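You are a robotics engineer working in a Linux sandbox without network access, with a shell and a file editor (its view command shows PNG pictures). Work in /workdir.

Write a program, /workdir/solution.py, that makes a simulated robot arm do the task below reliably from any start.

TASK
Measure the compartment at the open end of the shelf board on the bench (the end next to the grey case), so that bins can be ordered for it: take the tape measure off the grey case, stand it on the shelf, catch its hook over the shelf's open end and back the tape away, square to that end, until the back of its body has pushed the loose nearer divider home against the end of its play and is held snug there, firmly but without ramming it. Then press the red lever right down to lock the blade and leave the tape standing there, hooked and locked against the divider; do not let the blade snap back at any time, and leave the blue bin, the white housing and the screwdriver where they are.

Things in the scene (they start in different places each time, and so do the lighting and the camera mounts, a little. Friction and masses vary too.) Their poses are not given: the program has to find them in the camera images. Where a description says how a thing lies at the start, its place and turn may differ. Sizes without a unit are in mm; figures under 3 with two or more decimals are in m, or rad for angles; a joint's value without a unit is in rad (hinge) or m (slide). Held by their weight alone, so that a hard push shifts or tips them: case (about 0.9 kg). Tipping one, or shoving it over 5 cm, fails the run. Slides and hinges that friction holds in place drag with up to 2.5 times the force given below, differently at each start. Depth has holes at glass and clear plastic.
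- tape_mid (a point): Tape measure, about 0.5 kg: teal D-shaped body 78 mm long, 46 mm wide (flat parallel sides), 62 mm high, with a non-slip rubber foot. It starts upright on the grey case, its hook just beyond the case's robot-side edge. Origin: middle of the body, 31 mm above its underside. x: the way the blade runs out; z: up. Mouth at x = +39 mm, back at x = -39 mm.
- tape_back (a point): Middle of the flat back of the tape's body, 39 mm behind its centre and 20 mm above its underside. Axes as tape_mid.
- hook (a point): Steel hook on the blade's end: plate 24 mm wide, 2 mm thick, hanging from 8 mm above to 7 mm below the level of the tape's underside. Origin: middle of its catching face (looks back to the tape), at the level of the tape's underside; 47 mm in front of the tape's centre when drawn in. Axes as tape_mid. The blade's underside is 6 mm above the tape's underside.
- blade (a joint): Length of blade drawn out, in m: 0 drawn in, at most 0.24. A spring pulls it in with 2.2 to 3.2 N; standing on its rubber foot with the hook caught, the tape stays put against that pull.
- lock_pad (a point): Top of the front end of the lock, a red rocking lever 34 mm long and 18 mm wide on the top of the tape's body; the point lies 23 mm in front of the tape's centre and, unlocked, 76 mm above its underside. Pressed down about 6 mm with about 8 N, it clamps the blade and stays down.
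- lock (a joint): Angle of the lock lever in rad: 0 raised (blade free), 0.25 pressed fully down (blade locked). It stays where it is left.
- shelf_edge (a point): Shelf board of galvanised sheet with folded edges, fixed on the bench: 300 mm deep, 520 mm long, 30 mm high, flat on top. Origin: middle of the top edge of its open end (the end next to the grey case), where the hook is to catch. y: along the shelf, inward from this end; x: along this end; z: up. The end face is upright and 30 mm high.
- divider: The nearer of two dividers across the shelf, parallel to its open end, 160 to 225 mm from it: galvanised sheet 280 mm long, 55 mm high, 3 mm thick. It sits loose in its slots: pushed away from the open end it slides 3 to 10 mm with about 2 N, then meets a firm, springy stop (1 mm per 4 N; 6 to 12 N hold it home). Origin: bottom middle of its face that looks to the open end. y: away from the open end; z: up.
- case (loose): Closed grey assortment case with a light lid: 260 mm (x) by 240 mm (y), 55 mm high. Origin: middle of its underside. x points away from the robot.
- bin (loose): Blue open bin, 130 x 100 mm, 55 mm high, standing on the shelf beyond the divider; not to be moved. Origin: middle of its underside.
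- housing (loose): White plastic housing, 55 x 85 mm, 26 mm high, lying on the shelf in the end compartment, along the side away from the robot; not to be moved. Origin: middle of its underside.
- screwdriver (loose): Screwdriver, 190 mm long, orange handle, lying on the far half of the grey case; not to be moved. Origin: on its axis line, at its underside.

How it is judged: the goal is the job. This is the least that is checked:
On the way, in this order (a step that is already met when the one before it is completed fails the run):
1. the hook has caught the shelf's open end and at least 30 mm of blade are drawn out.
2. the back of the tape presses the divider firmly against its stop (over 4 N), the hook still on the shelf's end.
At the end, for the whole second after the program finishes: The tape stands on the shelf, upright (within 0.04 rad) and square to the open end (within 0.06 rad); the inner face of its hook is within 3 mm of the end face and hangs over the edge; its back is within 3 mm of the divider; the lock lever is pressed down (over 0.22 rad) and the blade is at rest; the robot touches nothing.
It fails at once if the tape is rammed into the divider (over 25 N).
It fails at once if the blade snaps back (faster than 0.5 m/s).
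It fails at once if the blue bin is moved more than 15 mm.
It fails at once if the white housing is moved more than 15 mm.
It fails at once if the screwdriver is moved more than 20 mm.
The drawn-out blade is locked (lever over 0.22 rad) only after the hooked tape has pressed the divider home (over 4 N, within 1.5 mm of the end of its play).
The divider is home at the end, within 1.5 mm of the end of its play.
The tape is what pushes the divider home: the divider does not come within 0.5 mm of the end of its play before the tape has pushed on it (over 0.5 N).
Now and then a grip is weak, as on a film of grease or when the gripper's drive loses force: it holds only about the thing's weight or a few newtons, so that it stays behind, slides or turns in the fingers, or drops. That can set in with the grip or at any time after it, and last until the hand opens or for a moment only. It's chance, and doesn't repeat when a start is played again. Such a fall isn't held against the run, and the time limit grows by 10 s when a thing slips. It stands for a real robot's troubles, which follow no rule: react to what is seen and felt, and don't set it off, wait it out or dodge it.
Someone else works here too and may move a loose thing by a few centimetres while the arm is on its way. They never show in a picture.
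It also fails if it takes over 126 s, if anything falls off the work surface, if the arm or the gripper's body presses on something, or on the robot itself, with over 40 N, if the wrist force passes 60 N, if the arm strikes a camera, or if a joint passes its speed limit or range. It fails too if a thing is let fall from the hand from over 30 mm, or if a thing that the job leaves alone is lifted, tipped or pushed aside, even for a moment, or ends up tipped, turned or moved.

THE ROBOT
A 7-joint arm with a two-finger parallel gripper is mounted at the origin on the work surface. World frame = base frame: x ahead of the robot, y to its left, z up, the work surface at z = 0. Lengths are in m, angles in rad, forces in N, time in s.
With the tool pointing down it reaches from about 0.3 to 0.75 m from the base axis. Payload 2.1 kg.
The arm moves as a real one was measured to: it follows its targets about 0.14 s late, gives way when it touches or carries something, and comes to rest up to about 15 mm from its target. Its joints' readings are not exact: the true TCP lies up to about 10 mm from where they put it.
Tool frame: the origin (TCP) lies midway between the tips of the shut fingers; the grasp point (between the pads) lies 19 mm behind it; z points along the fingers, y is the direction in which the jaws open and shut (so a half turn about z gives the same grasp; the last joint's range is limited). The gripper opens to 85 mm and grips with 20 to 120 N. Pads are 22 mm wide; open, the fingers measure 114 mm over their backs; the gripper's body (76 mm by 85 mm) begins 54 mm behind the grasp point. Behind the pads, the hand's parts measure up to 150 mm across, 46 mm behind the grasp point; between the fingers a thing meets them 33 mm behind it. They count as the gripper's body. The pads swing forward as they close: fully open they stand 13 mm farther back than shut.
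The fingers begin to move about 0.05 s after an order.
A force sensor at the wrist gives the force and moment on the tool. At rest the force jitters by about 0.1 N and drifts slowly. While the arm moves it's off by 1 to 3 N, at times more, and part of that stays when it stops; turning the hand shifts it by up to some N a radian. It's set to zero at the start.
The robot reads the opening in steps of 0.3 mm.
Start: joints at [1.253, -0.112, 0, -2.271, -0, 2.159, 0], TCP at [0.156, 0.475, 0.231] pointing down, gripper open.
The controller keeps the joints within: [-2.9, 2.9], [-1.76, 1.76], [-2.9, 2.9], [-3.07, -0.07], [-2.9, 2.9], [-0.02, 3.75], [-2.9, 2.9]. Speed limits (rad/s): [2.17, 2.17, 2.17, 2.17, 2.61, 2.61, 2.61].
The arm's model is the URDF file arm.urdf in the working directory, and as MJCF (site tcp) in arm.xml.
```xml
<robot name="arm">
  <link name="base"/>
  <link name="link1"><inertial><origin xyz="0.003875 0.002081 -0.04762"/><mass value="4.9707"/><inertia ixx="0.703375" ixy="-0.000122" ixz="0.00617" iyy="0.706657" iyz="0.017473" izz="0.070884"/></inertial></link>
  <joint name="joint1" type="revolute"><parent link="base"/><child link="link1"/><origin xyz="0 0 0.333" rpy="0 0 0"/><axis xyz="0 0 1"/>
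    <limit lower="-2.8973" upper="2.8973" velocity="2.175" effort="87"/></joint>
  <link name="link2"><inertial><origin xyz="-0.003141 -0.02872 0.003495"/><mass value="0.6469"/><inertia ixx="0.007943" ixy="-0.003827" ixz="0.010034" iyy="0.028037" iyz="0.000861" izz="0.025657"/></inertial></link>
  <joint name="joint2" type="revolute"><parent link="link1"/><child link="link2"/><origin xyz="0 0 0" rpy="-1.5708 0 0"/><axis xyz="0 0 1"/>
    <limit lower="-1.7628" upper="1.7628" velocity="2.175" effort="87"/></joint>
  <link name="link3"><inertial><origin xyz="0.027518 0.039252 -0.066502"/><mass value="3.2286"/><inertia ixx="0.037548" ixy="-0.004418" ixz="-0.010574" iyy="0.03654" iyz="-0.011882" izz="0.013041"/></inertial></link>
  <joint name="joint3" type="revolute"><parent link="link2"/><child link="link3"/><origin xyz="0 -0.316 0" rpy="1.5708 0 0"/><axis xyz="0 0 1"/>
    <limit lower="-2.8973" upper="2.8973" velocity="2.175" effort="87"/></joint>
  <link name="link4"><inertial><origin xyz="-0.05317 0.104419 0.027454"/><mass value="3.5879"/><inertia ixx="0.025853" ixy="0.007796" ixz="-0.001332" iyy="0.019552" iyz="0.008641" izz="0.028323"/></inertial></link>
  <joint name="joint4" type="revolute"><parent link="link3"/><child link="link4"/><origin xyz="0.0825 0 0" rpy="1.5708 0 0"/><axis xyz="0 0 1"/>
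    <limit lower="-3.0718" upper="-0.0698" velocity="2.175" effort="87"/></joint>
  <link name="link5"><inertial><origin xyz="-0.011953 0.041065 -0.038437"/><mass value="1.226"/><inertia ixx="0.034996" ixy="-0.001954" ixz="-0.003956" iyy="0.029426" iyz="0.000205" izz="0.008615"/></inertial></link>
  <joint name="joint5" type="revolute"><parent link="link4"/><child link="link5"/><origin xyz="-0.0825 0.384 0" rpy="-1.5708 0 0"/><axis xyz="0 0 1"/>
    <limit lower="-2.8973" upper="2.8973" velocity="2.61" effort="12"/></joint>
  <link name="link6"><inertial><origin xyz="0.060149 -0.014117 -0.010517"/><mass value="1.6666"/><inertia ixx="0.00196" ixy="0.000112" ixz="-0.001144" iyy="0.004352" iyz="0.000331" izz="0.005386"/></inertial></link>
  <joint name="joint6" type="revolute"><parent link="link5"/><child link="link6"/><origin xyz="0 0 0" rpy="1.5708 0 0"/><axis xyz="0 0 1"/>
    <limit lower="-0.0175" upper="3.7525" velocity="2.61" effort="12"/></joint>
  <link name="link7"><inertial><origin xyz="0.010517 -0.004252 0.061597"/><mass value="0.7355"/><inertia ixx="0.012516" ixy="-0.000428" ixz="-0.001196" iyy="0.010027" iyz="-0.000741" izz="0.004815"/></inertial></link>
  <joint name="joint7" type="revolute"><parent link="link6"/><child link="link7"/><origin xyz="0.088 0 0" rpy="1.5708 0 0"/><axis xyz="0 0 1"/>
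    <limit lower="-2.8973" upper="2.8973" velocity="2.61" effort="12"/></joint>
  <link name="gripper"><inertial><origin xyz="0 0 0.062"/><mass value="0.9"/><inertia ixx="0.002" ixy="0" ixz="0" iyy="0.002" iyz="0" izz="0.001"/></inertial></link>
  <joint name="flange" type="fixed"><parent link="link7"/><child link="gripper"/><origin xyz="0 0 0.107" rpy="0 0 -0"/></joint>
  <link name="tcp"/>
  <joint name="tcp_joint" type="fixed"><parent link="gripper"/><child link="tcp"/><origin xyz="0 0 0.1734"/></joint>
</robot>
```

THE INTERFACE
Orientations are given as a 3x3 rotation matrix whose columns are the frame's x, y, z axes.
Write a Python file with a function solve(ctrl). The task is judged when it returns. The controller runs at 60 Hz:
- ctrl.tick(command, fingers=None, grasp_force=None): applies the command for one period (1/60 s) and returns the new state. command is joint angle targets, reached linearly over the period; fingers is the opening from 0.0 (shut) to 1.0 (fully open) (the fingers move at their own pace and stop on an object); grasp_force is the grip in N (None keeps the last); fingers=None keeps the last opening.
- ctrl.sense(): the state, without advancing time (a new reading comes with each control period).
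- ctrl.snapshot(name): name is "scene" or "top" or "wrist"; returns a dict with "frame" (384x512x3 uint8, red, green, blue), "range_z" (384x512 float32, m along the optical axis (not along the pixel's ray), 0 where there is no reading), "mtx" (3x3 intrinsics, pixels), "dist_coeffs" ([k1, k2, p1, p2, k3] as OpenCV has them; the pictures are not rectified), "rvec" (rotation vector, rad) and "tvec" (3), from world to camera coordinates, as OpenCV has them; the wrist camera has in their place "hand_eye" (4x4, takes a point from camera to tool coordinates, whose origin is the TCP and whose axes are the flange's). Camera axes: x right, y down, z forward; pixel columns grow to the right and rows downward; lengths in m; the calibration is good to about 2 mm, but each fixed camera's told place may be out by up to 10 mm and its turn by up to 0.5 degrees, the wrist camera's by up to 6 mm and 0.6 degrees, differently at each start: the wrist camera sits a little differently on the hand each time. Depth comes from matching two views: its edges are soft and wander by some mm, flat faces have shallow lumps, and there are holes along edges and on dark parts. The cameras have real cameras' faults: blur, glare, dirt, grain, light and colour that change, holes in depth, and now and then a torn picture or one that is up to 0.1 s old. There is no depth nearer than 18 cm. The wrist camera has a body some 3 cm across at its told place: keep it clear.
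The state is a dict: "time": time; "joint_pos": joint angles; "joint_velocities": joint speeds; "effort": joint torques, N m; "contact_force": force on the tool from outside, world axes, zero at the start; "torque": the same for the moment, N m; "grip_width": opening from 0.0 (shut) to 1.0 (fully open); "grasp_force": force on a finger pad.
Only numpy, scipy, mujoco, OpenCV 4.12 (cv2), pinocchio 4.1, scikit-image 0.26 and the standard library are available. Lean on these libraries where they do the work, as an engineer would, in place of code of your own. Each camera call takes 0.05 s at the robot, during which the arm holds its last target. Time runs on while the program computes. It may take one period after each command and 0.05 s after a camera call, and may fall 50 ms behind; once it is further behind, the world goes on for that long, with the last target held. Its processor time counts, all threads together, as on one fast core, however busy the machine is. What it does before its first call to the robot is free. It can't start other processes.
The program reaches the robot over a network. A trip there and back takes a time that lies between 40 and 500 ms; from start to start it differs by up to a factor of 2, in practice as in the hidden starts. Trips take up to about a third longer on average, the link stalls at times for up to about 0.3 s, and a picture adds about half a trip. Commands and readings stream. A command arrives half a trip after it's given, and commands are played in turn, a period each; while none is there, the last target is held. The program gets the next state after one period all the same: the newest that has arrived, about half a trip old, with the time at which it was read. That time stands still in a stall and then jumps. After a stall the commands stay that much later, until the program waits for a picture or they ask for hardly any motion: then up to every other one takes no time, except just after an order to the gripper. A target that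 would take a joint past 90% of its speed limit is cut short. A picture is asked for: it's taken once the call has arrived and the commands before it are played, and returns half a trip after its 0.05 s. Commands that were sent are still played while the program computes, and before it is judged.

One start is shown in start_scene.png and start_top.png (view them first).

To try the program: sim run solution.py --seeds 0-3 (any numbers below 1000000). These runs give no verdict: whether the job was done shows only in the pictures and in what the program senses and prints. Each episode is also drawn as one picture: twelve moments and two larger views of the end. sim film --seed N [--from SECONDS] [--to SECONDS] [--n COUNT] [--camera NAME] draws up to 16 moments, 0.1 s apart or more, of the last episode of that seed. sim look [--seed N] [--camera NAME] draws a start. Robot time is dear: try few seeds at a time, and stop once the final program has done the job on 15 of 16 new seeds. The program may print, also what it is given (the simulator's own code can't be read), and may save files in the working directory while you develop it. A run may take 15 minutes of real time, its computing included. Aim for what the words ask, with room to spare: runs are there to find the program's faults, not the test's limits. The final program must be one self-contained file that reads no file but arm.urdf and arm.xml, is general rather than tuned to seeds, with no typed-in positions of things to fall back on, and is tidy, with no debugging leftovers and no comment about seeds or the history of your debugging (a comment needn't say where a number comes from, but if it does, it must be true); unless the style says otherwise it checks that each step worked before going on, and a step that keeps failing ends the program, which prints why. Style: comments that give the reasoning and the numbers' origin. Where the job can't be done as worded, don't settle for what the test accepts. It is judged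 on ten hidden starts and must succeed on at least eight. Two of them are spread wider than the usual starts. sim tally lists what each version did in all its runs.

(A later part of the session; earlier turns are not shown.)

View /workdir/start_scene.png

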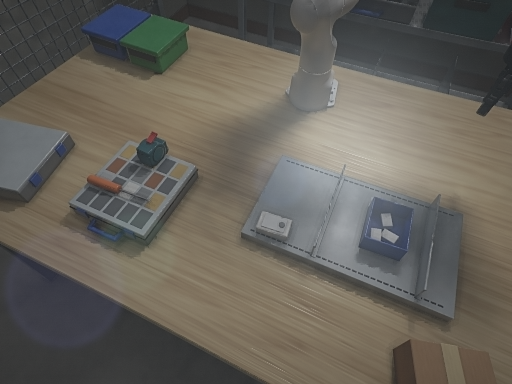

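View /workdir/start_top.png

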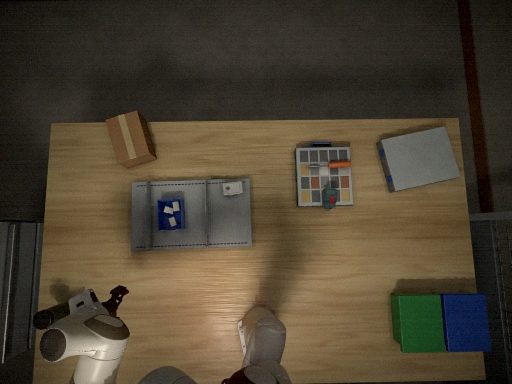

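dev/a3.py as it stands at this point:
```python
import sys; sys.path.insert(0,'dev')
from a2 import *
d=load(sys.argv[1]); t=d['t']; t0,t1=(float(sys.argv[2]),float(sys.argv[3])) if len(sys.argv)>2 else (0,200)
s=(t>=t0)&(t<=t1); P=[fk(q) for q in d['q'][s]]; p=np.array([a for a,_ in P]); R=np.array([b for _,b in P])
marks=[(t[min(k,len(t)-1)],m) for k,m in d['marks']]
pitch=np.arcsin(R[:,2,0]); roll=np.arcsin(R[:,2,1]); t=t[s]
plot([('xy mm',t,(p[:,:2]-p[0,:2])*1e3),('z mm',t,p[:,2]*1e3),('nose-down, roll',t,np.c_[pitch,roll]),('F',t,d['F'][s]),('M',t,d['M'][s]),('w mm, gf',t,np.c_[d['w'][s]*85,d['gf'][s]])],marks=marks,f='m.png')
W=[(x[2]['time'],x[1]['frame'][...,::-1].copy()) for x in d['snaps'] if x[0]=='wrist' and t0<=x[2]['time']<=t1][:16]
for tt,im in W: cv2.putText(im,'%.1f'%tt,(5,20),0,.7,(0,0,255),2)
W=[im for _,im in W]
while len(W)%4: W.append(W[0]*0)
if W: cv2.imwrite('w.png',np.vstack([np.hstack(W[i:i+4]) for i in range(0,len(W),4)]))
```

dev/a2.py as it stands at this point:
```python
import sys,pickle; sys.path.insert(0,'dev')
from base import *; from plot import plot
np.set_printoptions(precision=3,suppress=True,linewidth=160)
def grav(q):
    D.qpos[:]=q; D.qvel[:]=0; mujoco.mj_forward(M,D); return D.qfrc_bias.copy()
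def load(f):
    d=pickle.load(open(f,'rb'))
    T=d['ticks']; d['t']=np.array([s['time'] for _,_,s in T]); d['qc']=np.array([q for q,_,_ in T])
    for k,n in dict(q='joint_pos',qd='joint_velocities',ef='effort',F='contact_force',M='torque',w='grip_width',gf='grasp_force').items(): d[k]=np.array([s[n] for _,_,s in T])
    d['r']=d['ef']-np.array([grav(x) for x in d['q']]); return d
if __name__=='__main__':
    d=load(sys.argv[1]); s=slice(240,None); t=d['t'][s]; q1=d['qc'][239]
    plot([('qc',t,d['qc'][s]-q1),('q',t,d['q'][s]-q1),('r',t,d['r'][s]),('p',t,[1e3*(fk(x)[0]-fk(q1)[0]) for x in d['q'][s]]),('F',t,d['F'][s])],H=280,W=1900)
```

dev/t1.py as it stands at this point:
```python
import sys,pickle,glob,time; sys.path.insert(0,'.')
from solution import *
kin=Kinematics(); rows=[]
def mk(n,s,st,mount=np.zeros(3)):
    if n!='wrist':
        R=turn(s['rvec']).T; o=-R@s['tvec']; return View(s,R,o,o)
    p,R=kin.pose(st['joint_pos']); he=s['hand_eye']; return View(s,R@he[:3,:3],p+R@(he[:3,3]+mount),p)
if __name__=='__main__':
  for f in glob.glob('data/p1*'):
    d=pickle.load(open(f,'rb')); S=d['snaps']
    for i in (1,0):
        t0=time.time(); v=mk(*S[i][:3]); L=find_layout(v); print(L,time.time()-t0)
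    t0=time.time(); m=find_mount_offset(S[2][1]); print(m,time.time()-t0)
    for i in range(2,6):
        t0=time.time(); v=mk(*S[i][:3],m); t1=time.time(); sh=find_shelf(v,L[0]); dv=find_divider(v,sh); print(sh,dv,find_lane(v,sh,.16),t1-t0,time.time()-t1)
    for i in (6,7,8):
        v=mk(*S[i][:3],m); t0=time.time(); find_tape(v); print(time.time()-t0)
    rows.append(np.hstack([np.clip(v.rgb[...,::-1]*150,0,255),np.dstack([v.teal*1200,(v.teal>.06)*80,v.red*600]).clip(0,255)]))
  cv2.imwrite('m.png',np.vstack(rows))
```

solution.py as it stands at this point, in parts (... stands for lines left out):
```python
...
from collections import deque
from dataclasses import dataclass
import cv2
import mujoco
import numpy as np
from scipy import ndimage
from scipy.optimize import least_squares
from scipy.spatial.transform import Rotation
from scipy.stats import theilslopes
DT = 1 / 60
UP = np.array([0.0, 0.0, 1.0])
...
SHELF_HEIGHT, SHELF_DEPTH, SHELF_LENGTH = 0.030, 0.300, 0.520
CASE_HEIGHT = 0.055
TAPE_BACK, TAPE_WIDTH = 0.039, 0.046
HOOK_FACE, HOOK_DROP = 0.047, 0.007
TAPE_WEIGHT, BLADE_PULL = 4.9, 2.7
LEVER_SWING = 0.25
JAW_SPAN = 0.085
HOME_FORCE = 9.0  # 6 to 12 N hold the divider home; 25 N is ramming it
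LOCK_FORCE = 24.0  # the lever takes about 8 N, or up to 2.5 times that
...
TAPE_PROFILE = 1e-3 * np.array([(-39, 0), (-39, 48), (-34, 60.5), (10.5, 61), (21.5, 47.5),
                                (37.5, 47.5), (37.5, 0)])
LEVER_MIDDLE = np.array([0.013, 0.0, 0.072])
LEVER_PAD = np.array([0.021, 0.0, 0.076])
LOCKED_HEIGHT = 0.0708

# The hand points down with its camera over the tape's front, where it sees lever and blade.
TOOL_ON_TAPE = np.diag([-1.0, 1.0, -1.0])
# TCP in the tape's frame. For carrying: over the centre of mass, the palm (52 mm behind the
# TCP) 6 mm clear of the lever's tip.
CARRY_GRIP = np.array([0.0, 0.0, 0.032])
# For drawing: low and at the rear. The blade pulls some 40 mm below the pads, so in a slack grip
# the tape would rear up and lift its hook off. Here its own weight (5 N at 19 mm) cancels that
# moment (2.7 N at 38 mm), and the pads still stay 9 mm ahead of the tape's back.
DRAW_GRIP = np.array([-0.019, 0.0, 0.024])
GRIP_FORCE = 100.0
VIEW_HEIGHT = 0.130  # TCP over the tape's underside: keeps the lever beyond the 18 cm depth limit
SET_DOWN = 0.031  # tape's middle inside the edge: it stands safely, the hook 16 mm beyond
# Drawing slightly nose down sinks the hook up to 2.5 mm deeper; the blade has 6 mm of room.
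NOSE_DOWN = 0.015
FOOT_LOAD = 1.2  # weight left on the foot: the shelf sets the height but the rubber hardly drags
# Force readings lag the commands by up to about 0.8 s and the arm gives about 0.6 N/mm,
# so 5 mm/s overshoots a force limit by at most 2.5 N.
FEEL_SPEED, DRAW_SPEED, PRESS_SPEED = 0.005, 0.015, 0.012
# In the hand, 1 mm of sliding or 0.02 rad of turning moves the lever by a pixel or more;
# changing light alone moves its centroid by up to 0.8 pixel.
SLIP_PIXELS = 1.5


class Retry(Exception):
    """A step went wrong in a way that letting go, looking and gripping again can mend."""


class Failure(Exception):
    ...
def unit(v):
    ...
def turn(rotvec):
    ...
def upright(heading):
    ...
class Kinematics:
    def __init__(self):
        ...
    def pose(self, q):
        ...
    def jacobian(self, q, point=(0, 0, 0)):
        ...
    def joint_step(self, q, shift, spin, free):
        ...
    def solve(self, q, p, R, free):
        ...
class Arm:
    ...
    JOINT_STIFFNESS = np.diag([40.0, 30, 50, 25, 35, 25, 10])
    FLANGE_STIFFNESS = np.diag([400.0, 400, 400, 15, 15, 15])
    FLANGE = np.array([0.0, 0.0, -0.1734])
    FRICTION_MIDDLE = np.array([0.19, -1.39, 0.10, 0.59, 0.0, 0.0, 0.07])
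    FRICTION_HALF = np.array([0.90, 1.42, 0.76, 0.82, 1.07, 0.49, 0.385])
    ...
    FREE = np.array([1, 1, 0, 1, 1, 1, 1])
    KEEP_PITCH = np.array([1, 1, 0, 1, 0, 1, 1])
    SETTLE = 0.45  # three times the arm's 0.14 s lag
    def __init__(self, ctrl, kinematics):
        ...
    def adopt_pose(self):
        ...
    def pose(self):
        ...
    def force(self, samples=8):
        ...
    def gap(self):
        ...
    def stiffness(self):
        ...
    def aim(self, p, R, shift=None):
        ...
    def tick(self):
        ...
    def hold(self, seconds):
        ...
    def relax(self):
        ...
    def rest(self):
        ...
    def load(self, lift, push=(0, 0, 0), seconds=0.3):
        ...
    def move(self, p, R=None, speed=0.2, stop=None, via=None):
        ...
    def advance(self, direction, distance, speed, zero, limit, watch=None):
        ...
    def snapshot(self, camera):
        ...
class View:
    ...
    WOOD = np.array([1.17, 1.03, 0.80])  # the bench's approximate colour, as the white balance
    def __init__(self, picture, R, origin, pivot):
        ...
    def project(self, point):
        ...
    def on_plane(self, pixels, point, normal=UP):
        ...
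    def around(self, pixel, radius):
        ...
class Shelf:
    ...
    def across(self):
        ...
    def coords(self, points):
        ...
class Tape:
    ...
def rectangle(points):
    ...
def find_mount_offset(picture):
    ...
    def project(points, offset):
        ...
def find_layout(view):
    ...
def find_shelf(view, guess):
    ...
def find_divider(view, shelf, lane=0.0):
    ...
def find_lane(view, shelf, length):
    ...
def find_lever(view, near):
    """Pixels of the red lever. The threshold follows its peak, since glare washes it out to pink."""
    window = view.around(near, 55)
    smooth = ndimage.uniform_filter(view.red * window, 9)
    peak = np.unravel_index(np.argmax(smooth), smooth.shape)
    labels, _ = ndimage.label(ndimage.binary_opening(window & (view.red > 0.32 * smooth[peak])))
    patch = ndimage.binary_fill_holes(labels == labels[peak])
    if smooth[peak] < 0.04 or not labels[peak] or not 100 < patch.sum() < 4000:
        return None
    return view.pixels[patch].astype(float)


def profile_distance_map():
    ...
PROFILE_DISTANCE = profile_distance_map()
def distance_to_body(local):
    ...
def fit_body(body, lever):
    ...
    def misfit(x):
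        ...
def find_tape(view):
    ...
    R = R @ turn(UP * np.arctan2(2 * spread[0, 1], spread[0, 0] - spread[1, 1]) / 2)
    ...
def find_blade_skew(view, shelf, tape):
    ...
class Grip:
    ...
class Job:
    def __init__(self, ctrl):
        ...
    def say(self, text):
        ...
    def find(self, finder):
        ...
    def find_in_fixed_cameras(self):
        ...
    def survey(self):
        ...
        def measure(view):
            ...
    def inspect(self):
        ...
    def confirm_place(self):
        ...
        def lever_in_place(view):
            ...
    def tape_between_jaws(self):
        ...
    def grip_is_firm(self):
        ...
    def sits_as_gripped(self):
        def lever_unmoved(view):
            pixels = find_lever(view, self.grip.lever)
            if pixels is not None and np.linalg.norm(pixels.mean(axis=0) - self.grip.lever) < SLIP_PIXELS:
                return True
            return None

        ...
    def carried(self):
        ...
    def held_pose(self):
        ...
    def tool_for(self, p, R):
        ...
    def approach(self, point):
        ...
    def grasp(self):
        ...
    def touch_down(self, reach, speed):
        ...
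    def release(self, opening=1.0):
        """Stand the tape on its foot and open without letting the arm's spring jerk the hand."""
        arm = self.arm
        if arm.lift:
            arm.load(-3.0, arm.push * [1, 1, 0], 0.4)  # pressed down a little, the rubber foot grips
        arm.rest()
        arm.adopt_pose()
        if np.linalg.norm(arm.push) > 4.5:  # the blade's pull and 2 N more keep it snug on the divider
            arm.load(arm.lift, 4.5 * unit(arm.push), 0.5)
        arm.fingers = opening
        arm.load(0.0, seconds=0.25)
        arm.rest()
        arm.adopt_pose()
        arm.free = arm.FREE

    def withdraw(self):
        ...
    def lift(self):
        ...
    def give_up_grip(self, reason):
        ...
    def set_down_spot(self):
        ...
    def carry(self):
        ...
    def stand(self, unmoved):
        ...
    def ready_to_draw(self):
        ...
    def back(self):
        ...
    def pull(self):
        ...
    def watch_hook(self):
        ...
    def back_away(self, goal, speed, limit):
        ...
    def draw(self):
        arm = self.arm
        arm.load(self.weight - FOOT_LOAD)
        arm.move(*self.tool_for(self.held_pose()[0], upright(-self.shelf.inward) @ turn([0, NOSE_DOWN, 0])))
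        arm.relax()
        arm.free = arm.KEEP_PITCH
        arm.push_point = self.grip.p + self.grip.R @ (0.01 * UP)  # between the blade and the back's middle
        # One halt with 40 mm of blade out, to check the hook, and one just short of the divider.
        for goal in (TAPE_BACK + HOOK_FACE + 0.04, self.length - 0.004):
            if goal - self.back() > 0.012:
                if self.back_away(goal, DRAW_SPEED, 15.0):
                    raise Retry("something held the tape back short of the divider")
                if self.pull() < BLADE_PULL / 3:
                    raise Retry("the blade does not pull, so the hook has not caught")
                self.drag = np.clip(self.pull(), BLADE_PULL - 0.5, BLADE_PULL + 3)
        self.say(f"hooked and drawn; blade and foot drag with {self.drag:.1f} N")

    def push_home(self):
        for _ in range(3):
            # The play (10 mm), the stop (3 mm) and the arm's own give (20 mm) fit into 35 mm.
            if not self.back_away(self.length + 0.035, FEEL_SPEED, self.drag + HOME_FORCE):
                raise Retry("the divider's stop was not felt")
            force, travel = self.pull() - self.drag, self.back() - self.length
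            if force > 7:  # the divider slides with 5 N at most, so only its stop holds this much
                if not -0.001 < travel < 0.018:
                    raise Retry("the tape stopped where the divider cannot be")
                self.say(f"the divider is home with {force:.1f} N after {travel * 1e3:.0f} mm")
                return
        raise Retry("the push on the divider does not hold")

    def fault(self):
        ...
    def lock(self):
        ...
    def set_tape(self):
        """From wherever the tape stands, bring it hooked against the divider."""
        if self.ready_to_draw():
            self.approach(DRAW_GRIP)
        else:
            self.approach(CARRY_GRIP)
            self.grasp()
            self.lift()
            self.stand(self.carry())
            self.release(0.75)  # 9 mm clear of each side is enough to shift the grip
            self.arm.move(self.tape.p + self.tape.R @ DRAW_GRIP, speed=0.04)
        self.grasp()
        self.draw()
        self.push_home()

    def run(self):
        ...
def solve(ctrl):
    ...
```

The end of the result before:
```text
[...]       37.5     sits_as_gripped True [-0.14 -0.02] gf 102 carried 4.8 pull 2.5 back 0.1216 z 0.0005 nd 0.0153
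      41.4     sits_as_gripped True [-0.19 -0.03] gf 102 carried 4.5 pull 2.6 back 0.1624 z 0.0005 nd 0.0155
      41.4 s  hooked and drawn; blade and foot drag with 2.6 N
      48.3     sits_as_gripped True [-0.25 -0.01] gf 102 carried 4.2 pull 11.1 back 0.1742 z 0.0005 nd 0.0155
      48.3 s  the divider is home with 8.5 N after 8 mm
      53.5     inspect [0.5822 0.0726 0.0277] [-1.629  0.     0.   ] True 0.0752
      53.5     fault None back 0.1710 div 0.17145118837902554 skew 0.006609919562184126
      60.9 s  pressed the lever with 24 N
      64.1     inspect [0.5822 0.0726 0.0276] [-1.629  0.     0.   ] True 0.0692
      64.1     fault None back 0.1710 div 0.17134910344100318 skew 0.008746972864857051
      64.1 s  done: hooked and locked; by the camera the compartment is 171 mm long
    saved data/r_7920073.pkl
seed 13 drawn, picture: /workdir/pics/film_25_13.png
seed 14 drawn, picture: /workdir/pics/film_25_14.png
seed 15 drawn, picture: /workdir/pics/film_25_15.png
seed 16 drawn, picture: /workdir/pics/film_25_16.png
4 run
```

```bash
cd /workdir; sed -i 's/DRAW_GRIP = np.array(\[-0.019, 0.0, 0.024\])/DRAW_GRIP = np.array([-0.018, 0.0, 0.024])/; s/(5 N at 19 mm)/(5 N at 18 mm)/; s/still stay 9 mm ahead/still stay 10 mm ahead/' solution.py
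echo '[["carry",1,60,-1],["carry",1,205,-1],["back_away",2,150,-1],["back_away",3,200,-1]]' > dev/scen.json; rm -rf dev/locks; mkdir dev/locks; sim run dev/runslip.py --seeds 17-20 2>&1 | cut -c1-170 | grep -v "confirm_place\| grasp "
```

```text
seed 17: ran (96.87 s, 0.64 s of it while the program computed)
  peaks (forces smoothed over 0.04 s; joint_speed as a share of its limit): {'wrist_N': 24.42, 'joint_speed': 0.53}
  printed:
    SCENARIO ['back_away', 2, 150, -1]
       4.6 s  the divider stands 185 mm from the open end
       4.6     survey [ 0.675 -0.121  0.028] [0.047 0.999 0.   ] lane 0.0 mount [ 2.25 -0.75  4.5 ] trip 0.42
       8.3     inspect [ 0.5202 -0.3238  0.0528] [-3.105  0.     0.   ] True 0.0755
      16.5     sits_as_gripped True [ 0.03 -0.01] gf 103 carried 7.1 pull -0.0 back -0.1707 z 0.0451 nd -0.0031
      22.5     sits_as_gripped True [-0.2  -0.14] gf 103 carried 6.7 pull -0.8 back 0.0707 z 0.0435 nd 0.0086
      26.6 s  the tape stands on the shelf
      38.1     sits_as_gripped True [-0.1   0.26] gf 102 carried 4.8 pull 2.6 back 0.1220 z 0.0005 nd 0.0148
       EMULATED SLIP at 40.5833
      41.3   !!! the grip gave way while the tape was backed away | carried 1.7 gf 102 gap 0.0448
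      46.6     inspect [ 0.68   -0.0045  0.0278] [-1.612  0.     0.   ] True 0.0755
      46.6 s  the grip gave way while the tape was backed away; gripping it anew
      54.2   !!! the grip gave way while the tape was backed away | carried 4.0 gf 52 gap 0.0454
      59.2     inspect [ 0.68   -0.0099  0.0277] [-1.616  0.     0.   ] True 0.0758
      59.2 s  the grip gave way while the tape was backed away; gripping it anew
      70.4     sits_as_gripped True [0.13 0.09] gf 102 carried 4.2 pull 3.1 back 0.1782 z 0.0003 nd 0.0095
      70.4 s  hooked and drawn; blade and foot drag with 3.1 N
      78.4     sits_as_gripped True [ 0.16 -0.12] gf 102 carried 4.4 pull 11.6 back 0.1941 z 0.0004 nd 0.0091
      78.4 s  the divider is home with 8.6 N after 9 mm
      83.8     inspect [0.6819 0.0307 0.0277] [-1.593  0.     0.   ] True 0.0757
      83.8     fault None back 0.1911 div 0.19101544127615644 skew 0.007531291141714843
      91.9 s  pressed the lever with 24 N
      95.2     inspect [0.6824 0.0306 0.0276] [-1.605  0.     0.   ] True 0.0693
      95.2     fault None back 0.1910 div 0.1909351105781445 skew 0.008018881153092407
      95.2 s  done: hooked and locked; by the camera the compartment is 191 mm long
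    saved data/s_10996937.pkl
seed 18: ran (109.57 s, 0.71 s of it while the program computed)
  peaks (forces smoothed over 0.04 s; joint_speed as a share of its limit): {'wrist_N': 23.82, 'joint_speed': 0.54}
  printed:
    SCENARIO ['carry', 1, 60, -1]
       3.8 s  the divider stands 194 mm from the open end
       3.8     survey [ 0.568 -0.033  0.031] [0.128 0.992 0.   ] lane 0.0 mount [-4.75  1.25  4.25] trip 0.35
       7.2     inspect [ 0.5226 -0.2586  0.0546] [-2.979  0.     0.   ] True 0.0753
      15.4     sits_as_gripped False [2.18 1.69] gf 102 carried 6.2 pull 0.1 back -0.1911 z 0.0423 nd -0.0027
      17.7   !!! the tape slipped as it was lifted | carried 4.5 gf 103 gap 0.0442
      22.1     inspect [ 0.5215 -0.2585  0.0547] [-3.021  0.     0.   ] True 0.0756
      22.1 s  the tape slipped as it was lifted; gripping it anew
      30.2     sits_as_gripped False [1.4  0.84] gf 102 carried 6.3 pull -0.0 back -0.1908 z 0.0423 nd -0.0027
      32.5   !!! the tape slipped as it was lifted | carried 4.8 gf 102 gap 0.0442
      36.9     inspect [ 0.5207 -0.2579  0.0547] [-3.009  0.     0.   ] True 0.0749
      36.9 s  the tape slipped as it was lifted; gripping it anew
      44.4     sits_as_gripped True [0.04 0.06] gf 102 carried 5.9 pull 0.4 back -0.1905 z 0.0423 nd -0.0026
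       EMULATED SLIP at 45.4583
      47.6     sits_as_gripped False [  5.75 -23.8 ] gf 102 carried -3.7 pull 1.0 back -0.1901 z 0.0462 nd 0.0103
      48.5   !!! the tape slipped out of the fingers | carried -5.5 gf 102 gap 0.0442
      53.0     inspect [ 0.5137 -0.2597  0.0547] [-1.868  0.     0.   ] True 0.0752
      53.0 s  the tape slipped out of the fingers; gripping it anew
      60.6     sits_as_gripped True [0.01 0.26] gf 103 carried 6.0 pull -0.9 back -0.1934 z 0.0433 nd 0.0000
      64.3     sits_as_gripped True [-0.02 -0.55] gf 103 carried 6.2 pull -0.3 back 0.0703 z 0.0414 nd 0.0032
      68.4 s  the tape stands on the shelf
      79.2     sits_as_gripped True [ 0.29 -0.08] gf 102 carried 4.1 pull 2.9 back 0.1212 z 0.0003 nd 0.0160
      84.9     sits_as_gripped True [0.25 0.31] gf 102 carried 4.0 pull 3.1 back 0.1896 z 0.0003 nd 0.0171
      84.9 s  hooked and drawn; blade and foot drag with 3.1 N
      92.1     sits_as_gripped True [ 0.25 -0.05] gf 102 carried 3.6 pull 11.6 back 0.2039 z 0.0004 nd 0.0168
      92.1 s  the divider is home with 8.5 N after 10 mm
      97.2     inspect [0.5873 0.1262 0.0299] [-1.707  0.     0.   ] True 0.0757
      97.2     fault None back 0.2004 div 0.20042192204332854 skew 0.006951307413404839
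     104.7 s  pressed the lever with 24 N
     107.9     inspect [0.5876 0.1266 0.0297] [-1.702  0.     0.   ] True 0.0691
     107.9     fault None back 0.2009 div 0.20054166681529625 skew 0.003821135882258082
     107.9 s  done: hooked and locked; by the camera the compartment is 201 mm long
    saved data/s_8126999.pkl
seed 19: ran (80.2 s, 0.49 s of it while the program computed)
  peaks (forces smoothed over 0.04 s; joint_speed as a share of its limit): {'wrist_N': 25.15, 'joint_speed': 0.57}
  printed:
    SCENARIO ['back_away', 3, 200, -1]
       3.9 s  the divider stands 203 mm from the open end
       3.9     survey [ 0.57  -0.111  0.028] [0.14 0.99 0.  ] lane 0.0 mount [-2.75 -3.    0.75] trip 0.35
       7.1     inspect [ 0.4895 -0.3002  0.0531] [-3.005  0.     0.   ] True 0.0754
      14.7     sits_as_gripped True [ 0.01 -0.03] gf 102 carried 4.9 pull -0.0 back -0.1604 z 0.0466 nd -0.0005
      19.8     sits_as_gripped True [0.21 0.14] gf 102 carried 5.5 pull -0.9 back 0.0709 z 0.0449 nd 0.0069
      23.8 s  the tape stands on the shelf
      34.6     sits_as_gripped True [-0.03 -0.03] gf 102 carried 3.7 pull 2.7 back 0.1217 z 0.0005 nd 0.0154
      40.9     sits_as_gripped True [-0.02 -0.  ] gf 102 carried 3.6 pull 2.8 back 0.1983 z 0.0005 nd 0.0163
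      40.9 s  hooked and drawn; blade and foot drag with 2.8 N
       EMULATED SLIP at 44.2417
      44.8   !!! the grip gave way while the tape was backed away | carried 0.5 gf 102 gap 0.0448
      49.5     inspect [0.5941 0.0567 0.028 ] [-1.714  0.     0.   ] True 0.0757
      49.5 s  the grip gave way while the tape was backed away; gripping it anew
      56.5 s  hooked and drawn; blade and foot drag with 2.8 N
      62.7     sits_as_gripped True [ 0. -0.] gf 102 carried 3.3 pull 11.9 back 0.2122 z 0.0005 nd 0.0099
      62.7 s  the divider is home with 9.1 N after 9 mm
      67.7     inspect [0.5936 0.0555 0.0281] [-1.7  0.   0. ] True 0.0754
      67.7     fault None back 0.2079 div 0.20924989120178636 skew 0.0017204856659895134
      75.2 s  pressed the lever with 25 N
      78.5     inspect [0.5937 0.0559 0.0281] [-1.719  0.     0.   ] True 0.0687
      78.5     fault None back 0.2083 div 0.2090871339928517 skew 0.0024211646131285913
      78.5 s  done: hooked and locked; by the camera the compartment is 208 mm long
    saved data/s_16042892.pkl
seed 20: ran (50.93 s, 0.38 s of it while the program computed)
  peaks (forces smoothed over 0.04 s; joint_speed as a share of its limit): {'wrist_N': 6.61, 'joint_speed': 0.59}
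  printed:
    SCENARIO ['carry', 1, 205, -1]
       4.0 s  the divider stands 169 mm from the open end
       4.0     survey [ 0.568 -0.122  0.029] [-0.004  1.     0.   ] lane 0.0 mount [-1.    0.5   2.75] trip 0.38
       7.3     inspect [ 0.5192 -0.267   0.0538] [-2.99  0.    0.  ] True 0.0757
      14.9     sits_as_gripped False [-0.44  0.12] gf 73 carried 5.5 pull -0.6 back -0.1059 z 0.0451 nd -0.0017
      17.4   !!! the tape slipped as it was lifted | carried 4.2 gf 72 gap 0.0448
      22.0     inspect [ 0.5181 -0.2668  0.0539] [-2.967  0.     0.   ] True 0.0756
      22.0 s  the tape slipped as it was lifted; gripping it anew
      29.7     sits_as_gripped True [ 0.05 -0.2 ] gf 102 carried 5.4 pull -0.3 back -0.1058 z 0.0451 nd -0.0012
       EMULATED SLIP at 33.2083
      35.0     sits_as_gripped False None gf 102 carried 2.0 pull -0.3 back 0.0701 z 0.0540 nd -0.0089
      41.3   !!! the tape slipped out of the fingers | carried -0.9 gf 102 gap 0.0442
    Stopped: cannot find the tape standing; it may have fallen over
    saved data/s_12943047.pkl
seed 17 drawn, picture: /workdir/pics/film_29_17.png
seed 18 drawn, picture: /workdir/pics/film_29_18.png
seed 19 drawn, picture: /workdir/pics/film_29_19.png
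seed 20 drawn, picture: /workdir/pics/film_29_20.png
4 run
```

```bash
cd /workdir; cat > dev/t10.py <<'E'
import sys,pickle,glob,cv2,numpy as np; sys.path.insert(0,'dev')
from scipy import ndimage as ndi
n=0
for f in sys.argv[1:]:
    d=pickle.load(open(f,'rb')); T=d['ticks']; t=np.array([s['time'] for *_,s in T]); g=np.array([s['grasp_force'] for *_,s in T]); fi=np.array([x[1] for x in T]); w=np.array([s['grip_width'] for *_,s in T])
    lab,k=ndi.label((fi==0)&(w>.45)&(w<.56)&(np.maximum.accumulate(g)>10))
    for i in range(1,k+1):
        m=np.where(lab==i)[0]
        if len(m)<40: continue
        n+=1; t0=t[m[0]]; m=m[t[m]>t0+.5]
        lo=m[(g[m]<95)|(g[m]>105)]
        if len(lo): print(f[-12:],'grip at %.1f held %.1f'%(t0,t[m[-1]]-t0),'odd from %.1f to %.1f'%(t[lo[0]]-t0,t[lo[-1]]-t0),np.round([g[lo].min(),np.median(g[lo]),g[lo].max()]))
print(n,'grips')
E
python dev/t10.py data/[rs]_* old/[rs]_*
python - <<'E'
import pickle,cv2,numpy as np
S=pickle.load(open('data/s_8126999.pkl','rb'))['snaps']
r=[np.hstack([cv2.resize(S[i][1]['frame'][140:320,165:293,::-1],None,fx=2,fy=2) for i in (5,6,7,10,11,12,15,16)])]
print([(i,round(x[2]['time'],1)) for i,x in enumerate(S)][:18])
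W=[x[1]['frame'][...,::-1] for x in pickle.load(open('data/s_12943047.pkl','rb'))['snaps']]
r.append(np.hstack([W[-7],W[-6],W[-4],W[-1]])); cv2.imwrite('m2.png',np.vstack(r))
E
python dev/a3.py data/s_8126999.pkl 11 33
```

View /workdir/m2.png

View /workdir/m.png

```text
16704062.pkl grip at 12.0 held 1.4 odd from 0.7 to 1.4 [21. 21. 21.]
10996937.pkl grip at 52.2 held 3.3 odd from 1.9 to 2.4 [51. 52. 75.]
12943047.pkl grip at 12.2 held 6.3 odd from 1.7 to 6.3 [72. 73. 94.]
13941808.pkl grip at 12.2 held 8.1 odd from 2.6 to 8.1 [106. 107. 107.]
_1440222.pkl grip at 12.0 held 4.6 odd from 0.7 to 4.6 [33. 50. 51.]
43 grips
[(0, 0.4), (1, 0.9), (2, 3.8), (3, 7.2), (4, 9.1), (5, 13.0), (6, 14.9), (7, 15.4), (8, 22.1), (9, 24.0), (10, 27.8), (11, 29.7), (12, 30.2), (13, 36.9), (14, 38.7), (15, 42.6), (16, 44.4), (17, 47.1)]
```

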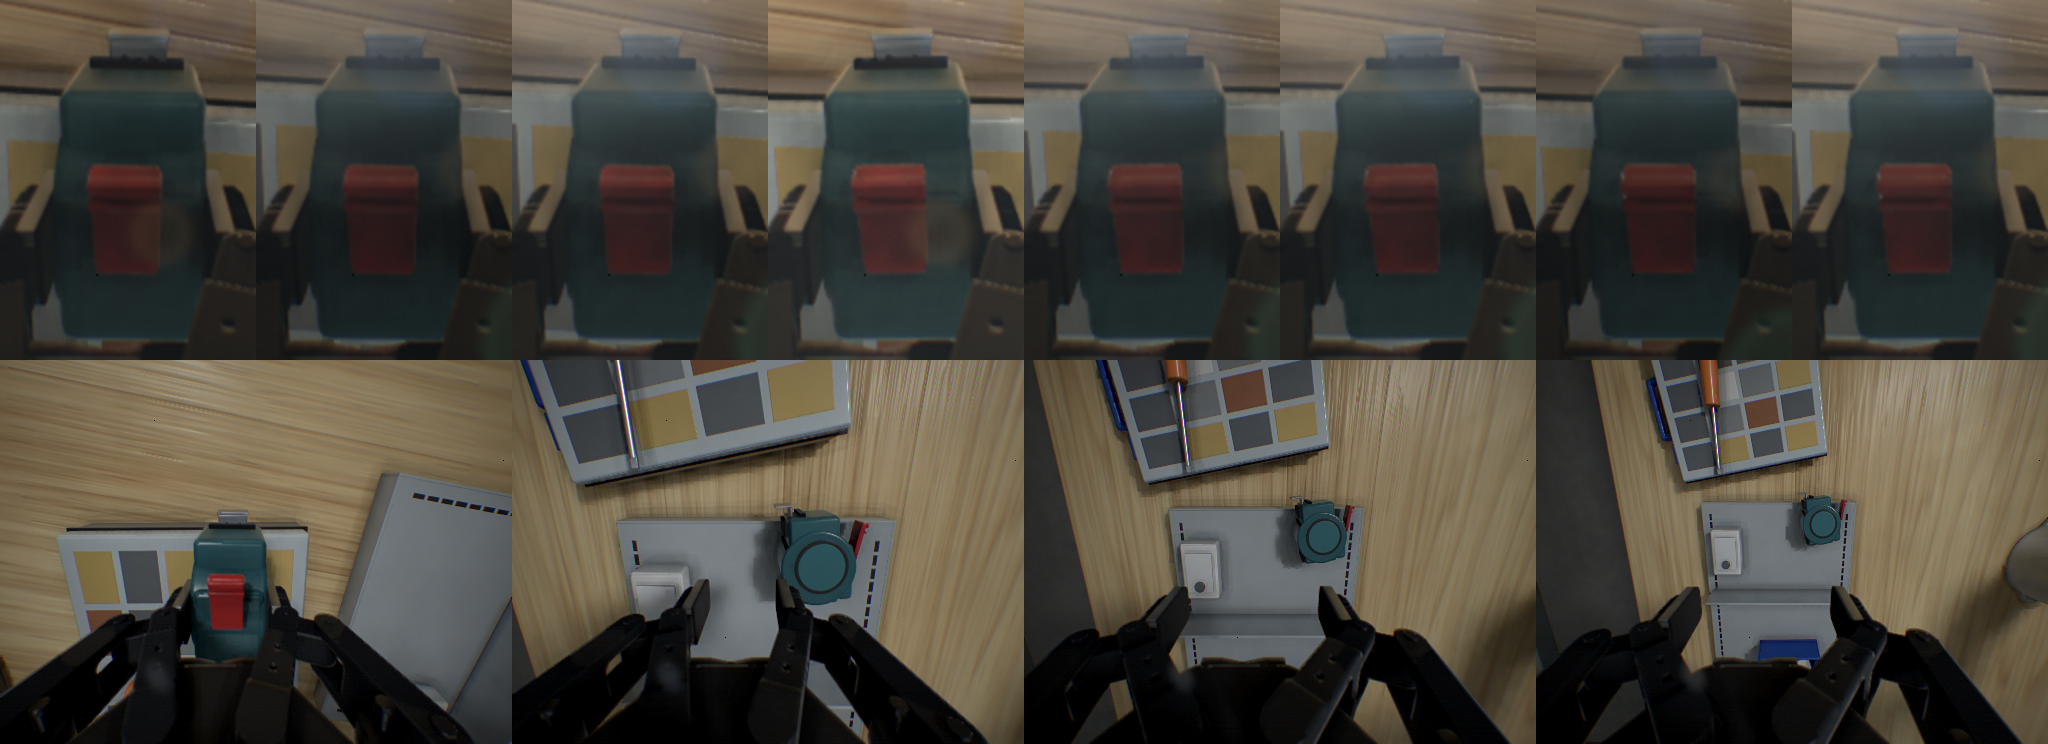

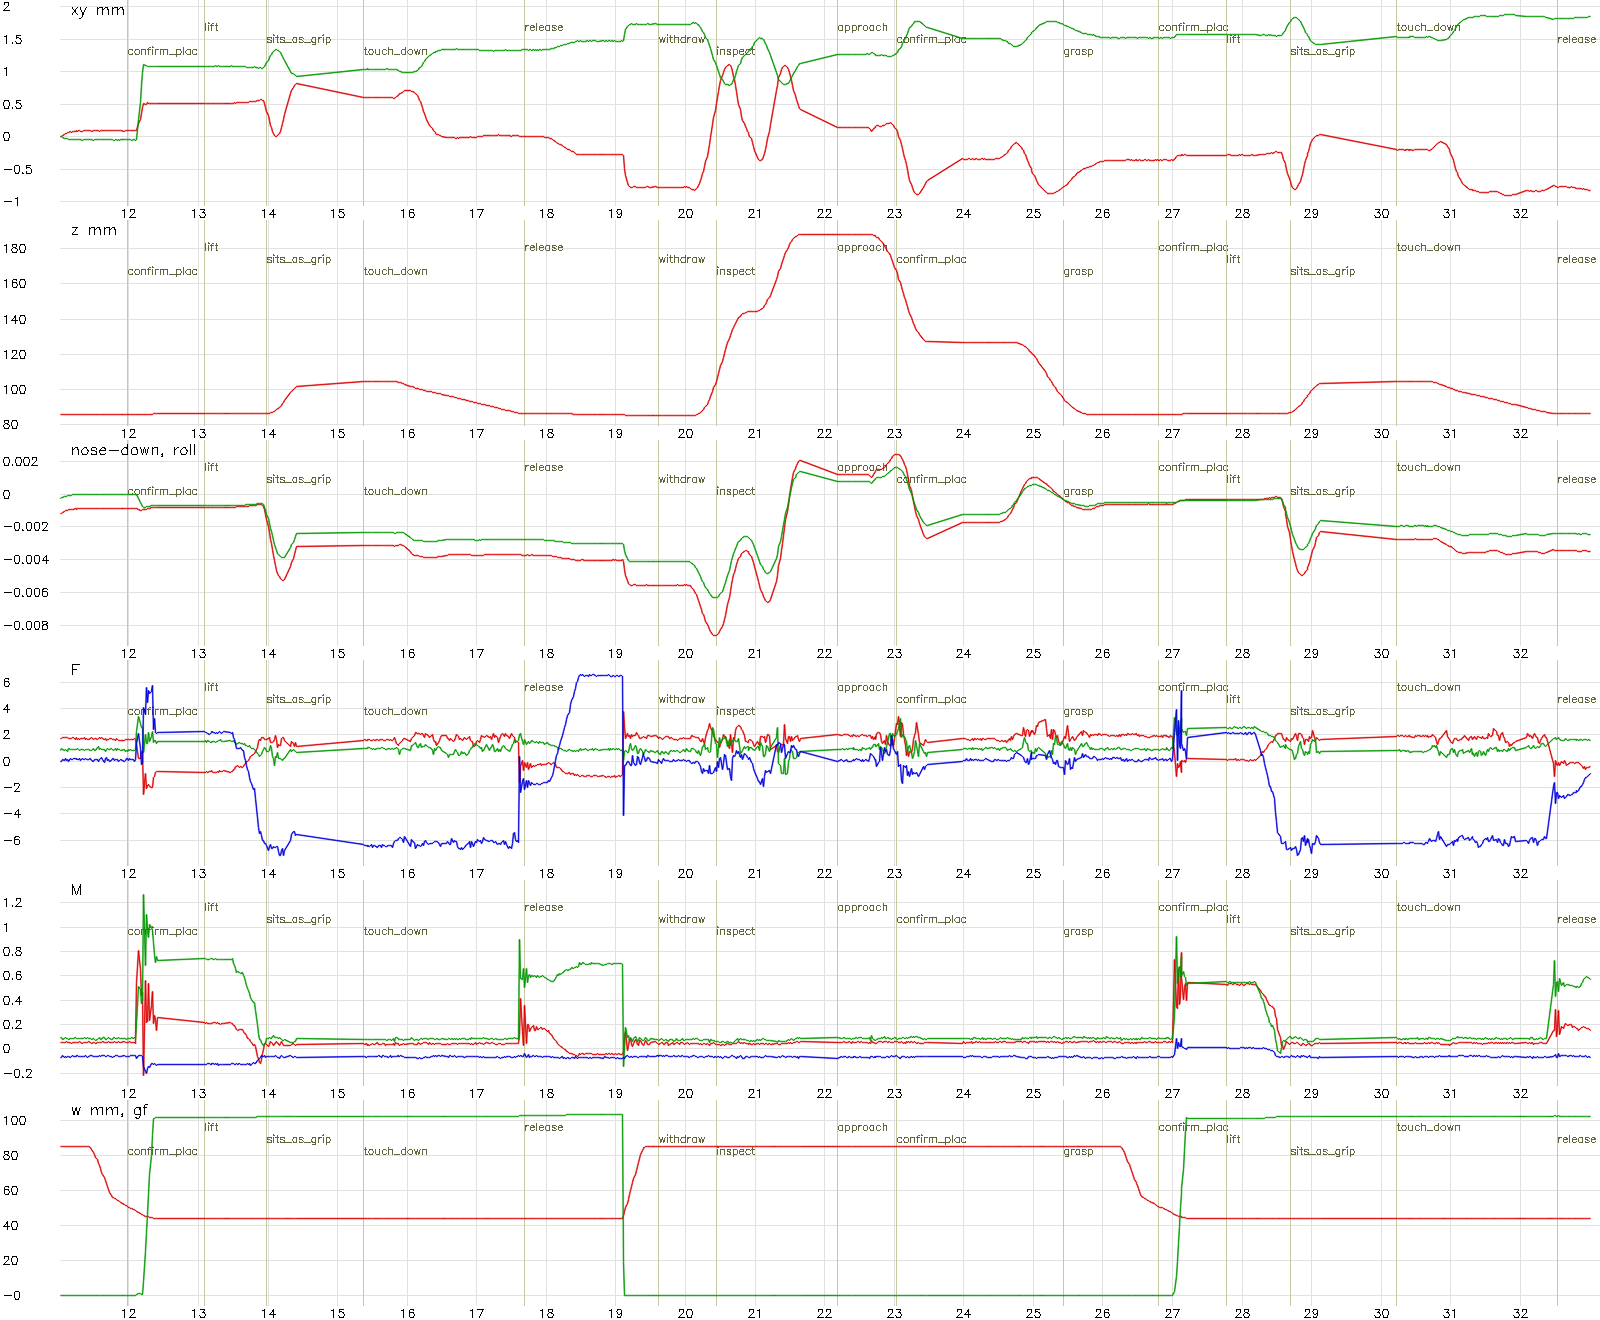

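```bash
cd /workdir; cat > dev/a4.py <<'E'
import sys; sys.path.insert(0,'dev')
from a2 import *
pan=[]
for a in sys.argv[1:]:
    f,t0,t1=a.split(':'); d=load(f); t=d['t']; s=(t>=float(t0))&(t<=float(t1)); P=[fk(q) for q in d['q'][s]]; p=np.array([a for a,_ in P]); R=np.array([b for _,b in P])
    u=R[0,:,0]; pan+=[('along, z mm, nd mrad/5, gf/50',t[s],np.c_[(p-p[0])@u*1e3,(p[:,2]-p[0,2])*1e3,R[:,2,0]*200,d['gf'][s]/50]),('pull, Fz',t[s],np.c_[-d['F'][s]@u,d['F'][s,2]])]
plot(pan,H=240)
E
python dev/a4.py data/s_16042892.pkl:61:64.9 data/s_10996937.pkl:51.5:56.3 data/r_8858574.pkl:50:54
```

View /workdir/m.png

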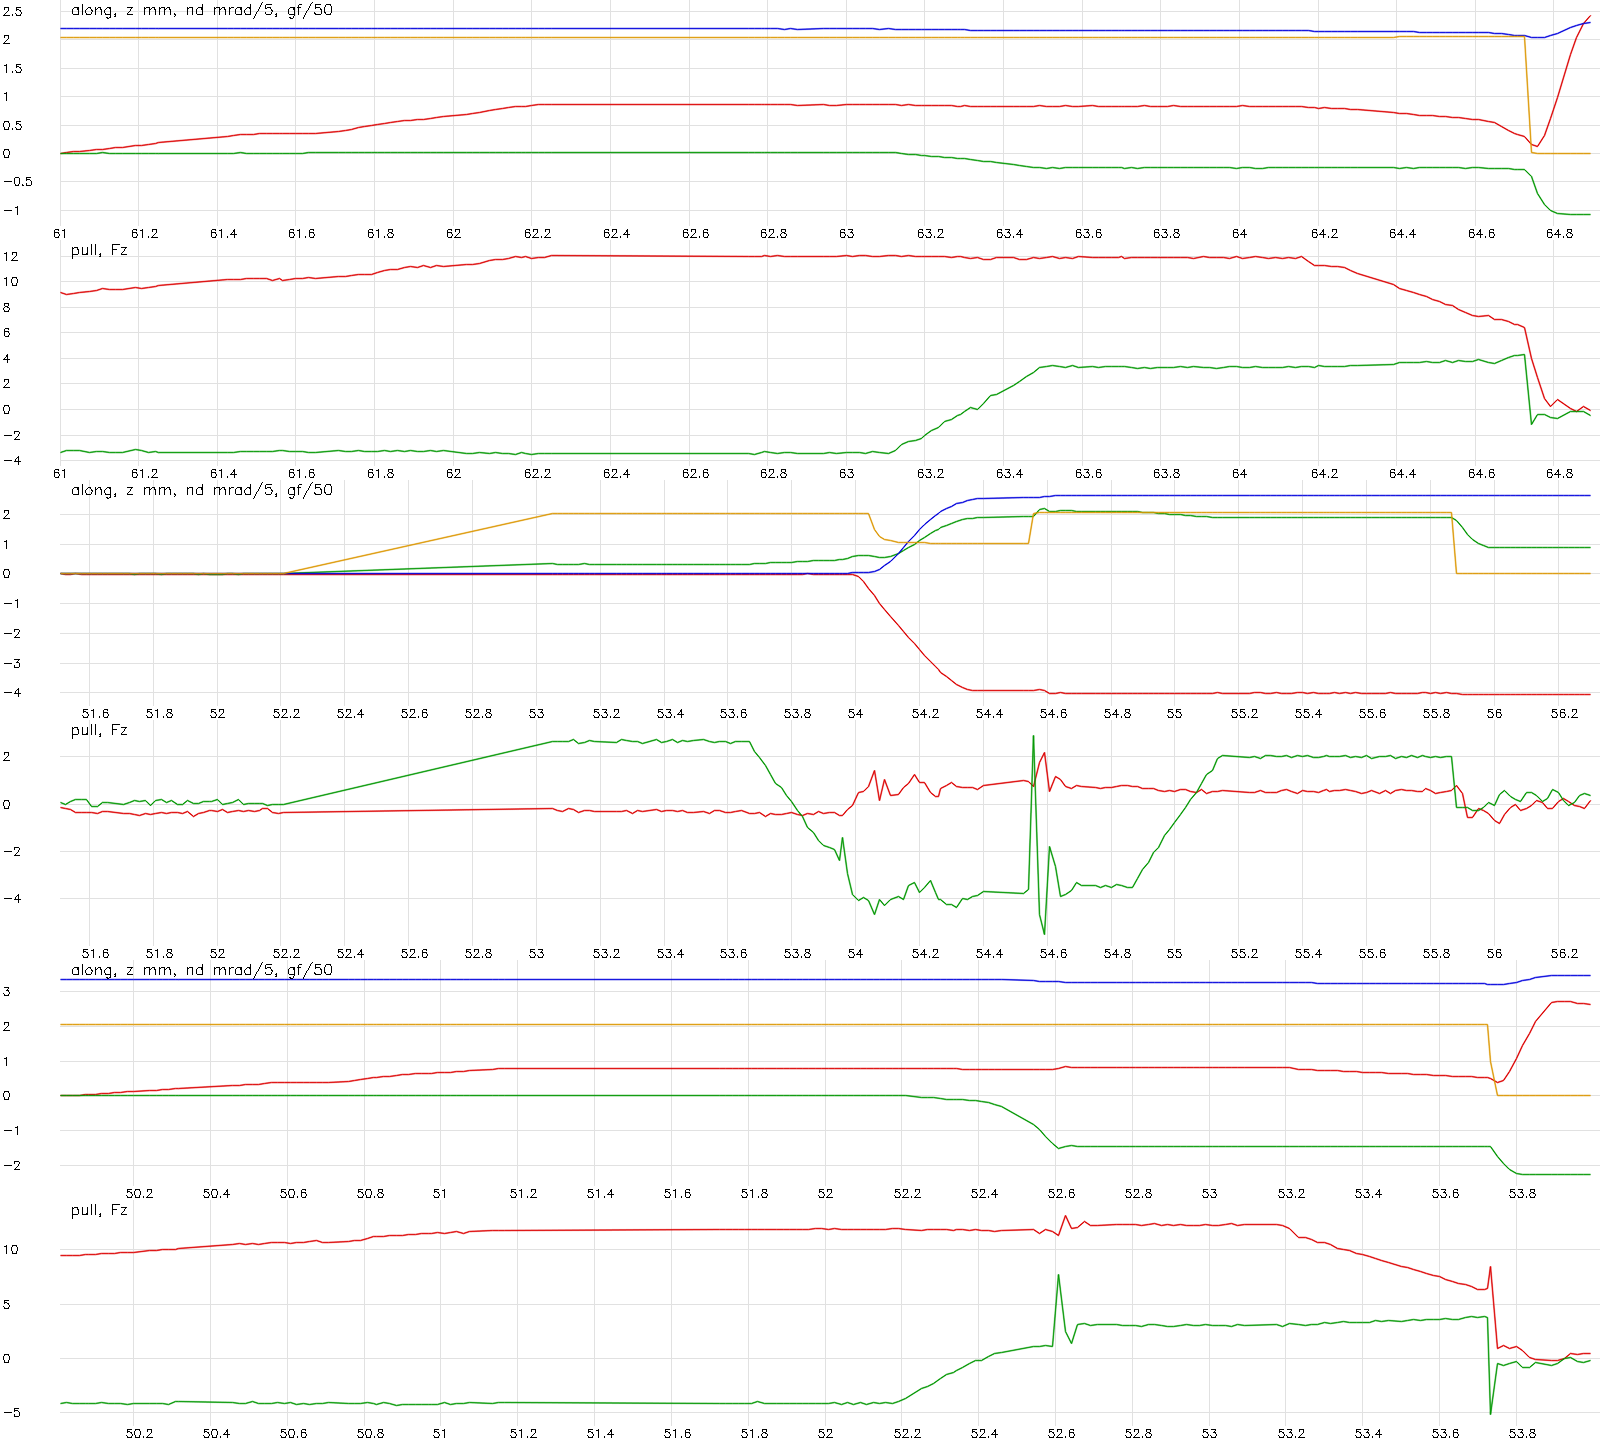

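```bash
cd /workdir; python - <<'E'
s=open('solution.py').read()
def rep(a,b):
    global s
    assert s.count(a)==1,(a,s.count(a)); s=s.replace(a,b)
rep('''    """Pixels of the red lever. The threshold follows its peak, since glare washes it out to pink."""''',
'''    """Pixels of the red lever.

    The threshold follows its peak, since glare washes it out to pink, and the convex hull
    restores what lens flares cut out of it.
    """''')
rep('''    patch = ndimage.binary_fill_holes(labels == labels[peak])
    if smooth[peak] < 0.04 or not labels[peak] or not 100 < patch.sum() < 4000:
        return None
    return view.pixels[patch].astype(float)''','''    patch = view.pixels[labels == labels[peak]]
    if smooth[peak] < 0.04 or not labels[peak] or not 100 < len(patch) < 4000:
        return None
    hull = cv2.fillConvexPoly(np.zeros(window.shape, np.uint8), cv2.convexHull(patch.astype(np.int32)), 1)
    return view.pixels[hull > 0].astype(float)''')
rep('''            if pixels is not None and np.linalg.norm(pixels.mean(axis=0) - self.grip.lever) < SLIP_PIXELS:''',
'''            if pixels is not None and np.all(np.abs(pixels.mean(axis=0) - self.grip.lever) < SLIP_PIXELS):''')
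rep('''# In the hand, 1 mm of sliding or 0.02 rad of turning moves the lever by a pixel or more;
# changing light alone moves its centroid by up to 0.8 pixel.
SLIP_PIXELS = 1.5''','''# In the hand, 1 mm of sliding or 0.02 rad of turning moves the lever by a row or more; changing
# light alone moves its centroid by up to about 0.8. Columns matter little: it cannot slip sideways.
SLIP_PIXELS = np.array([5.0, 1.5])''')
rep('''        if np.linalg.norm(arm.push) > 4.5:  # the blade's pull and 2 N more keep it snug on the divider
            arm.load(arm.lift, 4.5 * unit(arm.push), 0.5)
''','''        if np.linalg.norm(arm.push) > self.drag + 1:
            arm.load(arm.lift, self.drag * unit(arm.push), 0.5)
''')
rep('''        arm.load(self.weight - FOOT_LOAD)
        arm.move(''','''        hooked = self.back() > TAPE_BACK + HOOK_FACE
        arm.push_point = self.grip.p + self.grip.R @ (0.01 * UP)  # between the blade and the back's middle
        arm.load(self.weight - FOOT_LOAD, hooked * BLADE_PULL * self.shelf.inward)
        arm.move(''')
rep('''        arm.free = arm.KEEP_PITCH
        arm.push_point = self.grip.p + self.grip.R @ (0.01 * UP)  # between the blade and the back's middle
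''','''        arm.free = arm.KEEP_PITCH
''')
rep('''                self.say(f"the divider is home with {force:.1f} N after {travel * 1e3:.0f} mm")
                return
        raise Retry("the push on the divider does not hold")
''','''                self.say(f"the divider is home with {force:.1f} N")
                return
        raise Retry("the push on the divider does not hold")

    def ease_off(self):
        """Unwind the stop, which would otherwise kick tape and divider back when the jaws open.

        The joints' friction keeps about 2 N on the divider, little enough for the foot to hold.
        """
        self.arm.adopt_pose()
        self.arm.load(self.arm.lift, self.drag * self.shelf.inward, 0.8)
        self.arm.hold(0.2)
''')
rep('''        self.draw()
        self.push_home()
''','''        self.draw()
        self.push_home()
        self.ease_off()
''')
open('solution.py','w').write(s)
E
cat > dev/t11.py <<'E'
import sys; sys.path.insert(0,'dev')
from t1 import *
np.set_printoptions(precision=2,suppress=True,linewidth=200)
R=[]
for f in sys.argv[1:]:
    S=pickle.load(open(f,'rb'))['snaps']; groups=[[]]; last=None
    for x in S:
        if x[0]=='wrist' and .45<x[2]['grip_width']<.6:
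            l=find_lever(mk(*x[:3]),(225,235))
            if l is None: continue
            l=l.mean(0)
            if groups[-1] and abs(l[1]-groups[-1][0][1])>6: groups.append([])
            groups[-1].append(l)
        elif groups[-1]: groups.append([])
    R+=[np.abs(np.array(g)-g[0]).max(0) for g in groups if len(g)>1]
R=np.array(R); print(np.sort(R[:,0]),np.sort(R[:,1]))
q0=np.array([0,.3,0,-2,0,2.3,0.])
for r in(.28,.3,.72,.75,.78,.8,.82):
    o=[]
    for z in(.03,.08,.19,.28):
        try: o.append(kin.solve(q0,np.array([r,0,z]),np.diag([1.,-1,-1]),Arm.FREE)[3].round(2))
        except Failure: o.append(None)
    print(r,o)
E
python dev/t11.py data/[rs]_* old/[rs]_*
```

```text
[0.01 0.02 0.02 0.02 0.03 0.04 0.05 0.06 0.06 0.07 0.07 0.07 0.07 0.08 0.08 0.09 0.1  0.1  0.11 0.11 0.14 0.15 0.16 0.16 0.18 0.18 0.18 0.18 0.21 0.23 0.24 0.28 0.29 0.3  0.3  0.31 0.34 0.36 0.36
 0.38 0.39 0.57] [0.   0.01 0.01 0.01 0.01 0.02 0.02 0.02 0.04 0.04 0.06 0.07 0.08 0.08 0.09 0.11 0.12 0.14 0.17 0.17 0.21 0.22 0.23 0.26 0.28 0.31 0.32 0.32 0.34 0.39 0.4  0.4  0.43 0.48 0.51 0.52 0.54 0.6  0.77
 0.8  0.83 2.77]
0.28 [None, None, np.float64(-2.96), np.float64(-2.77)]
0.3 [None, None, np.float64(-2.91), np.float64(-2.73)]
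0.72 [np.float64(-1.47), np.float64(-1.46), np.float64(-1.38), np.float64(-1.2)]
0.75 [np.float64(-1.27), np.float64(-1.27), np.float64(-1.17), np.float64(-0.93)]
0.78 [np.float64(-1.02), np.float64(-1.02), np.float64(-0.86), None]
0.8 [np.float64(-0.75), np.float64(-0.74), None, None]
0.82 [None, None, None, None]
```

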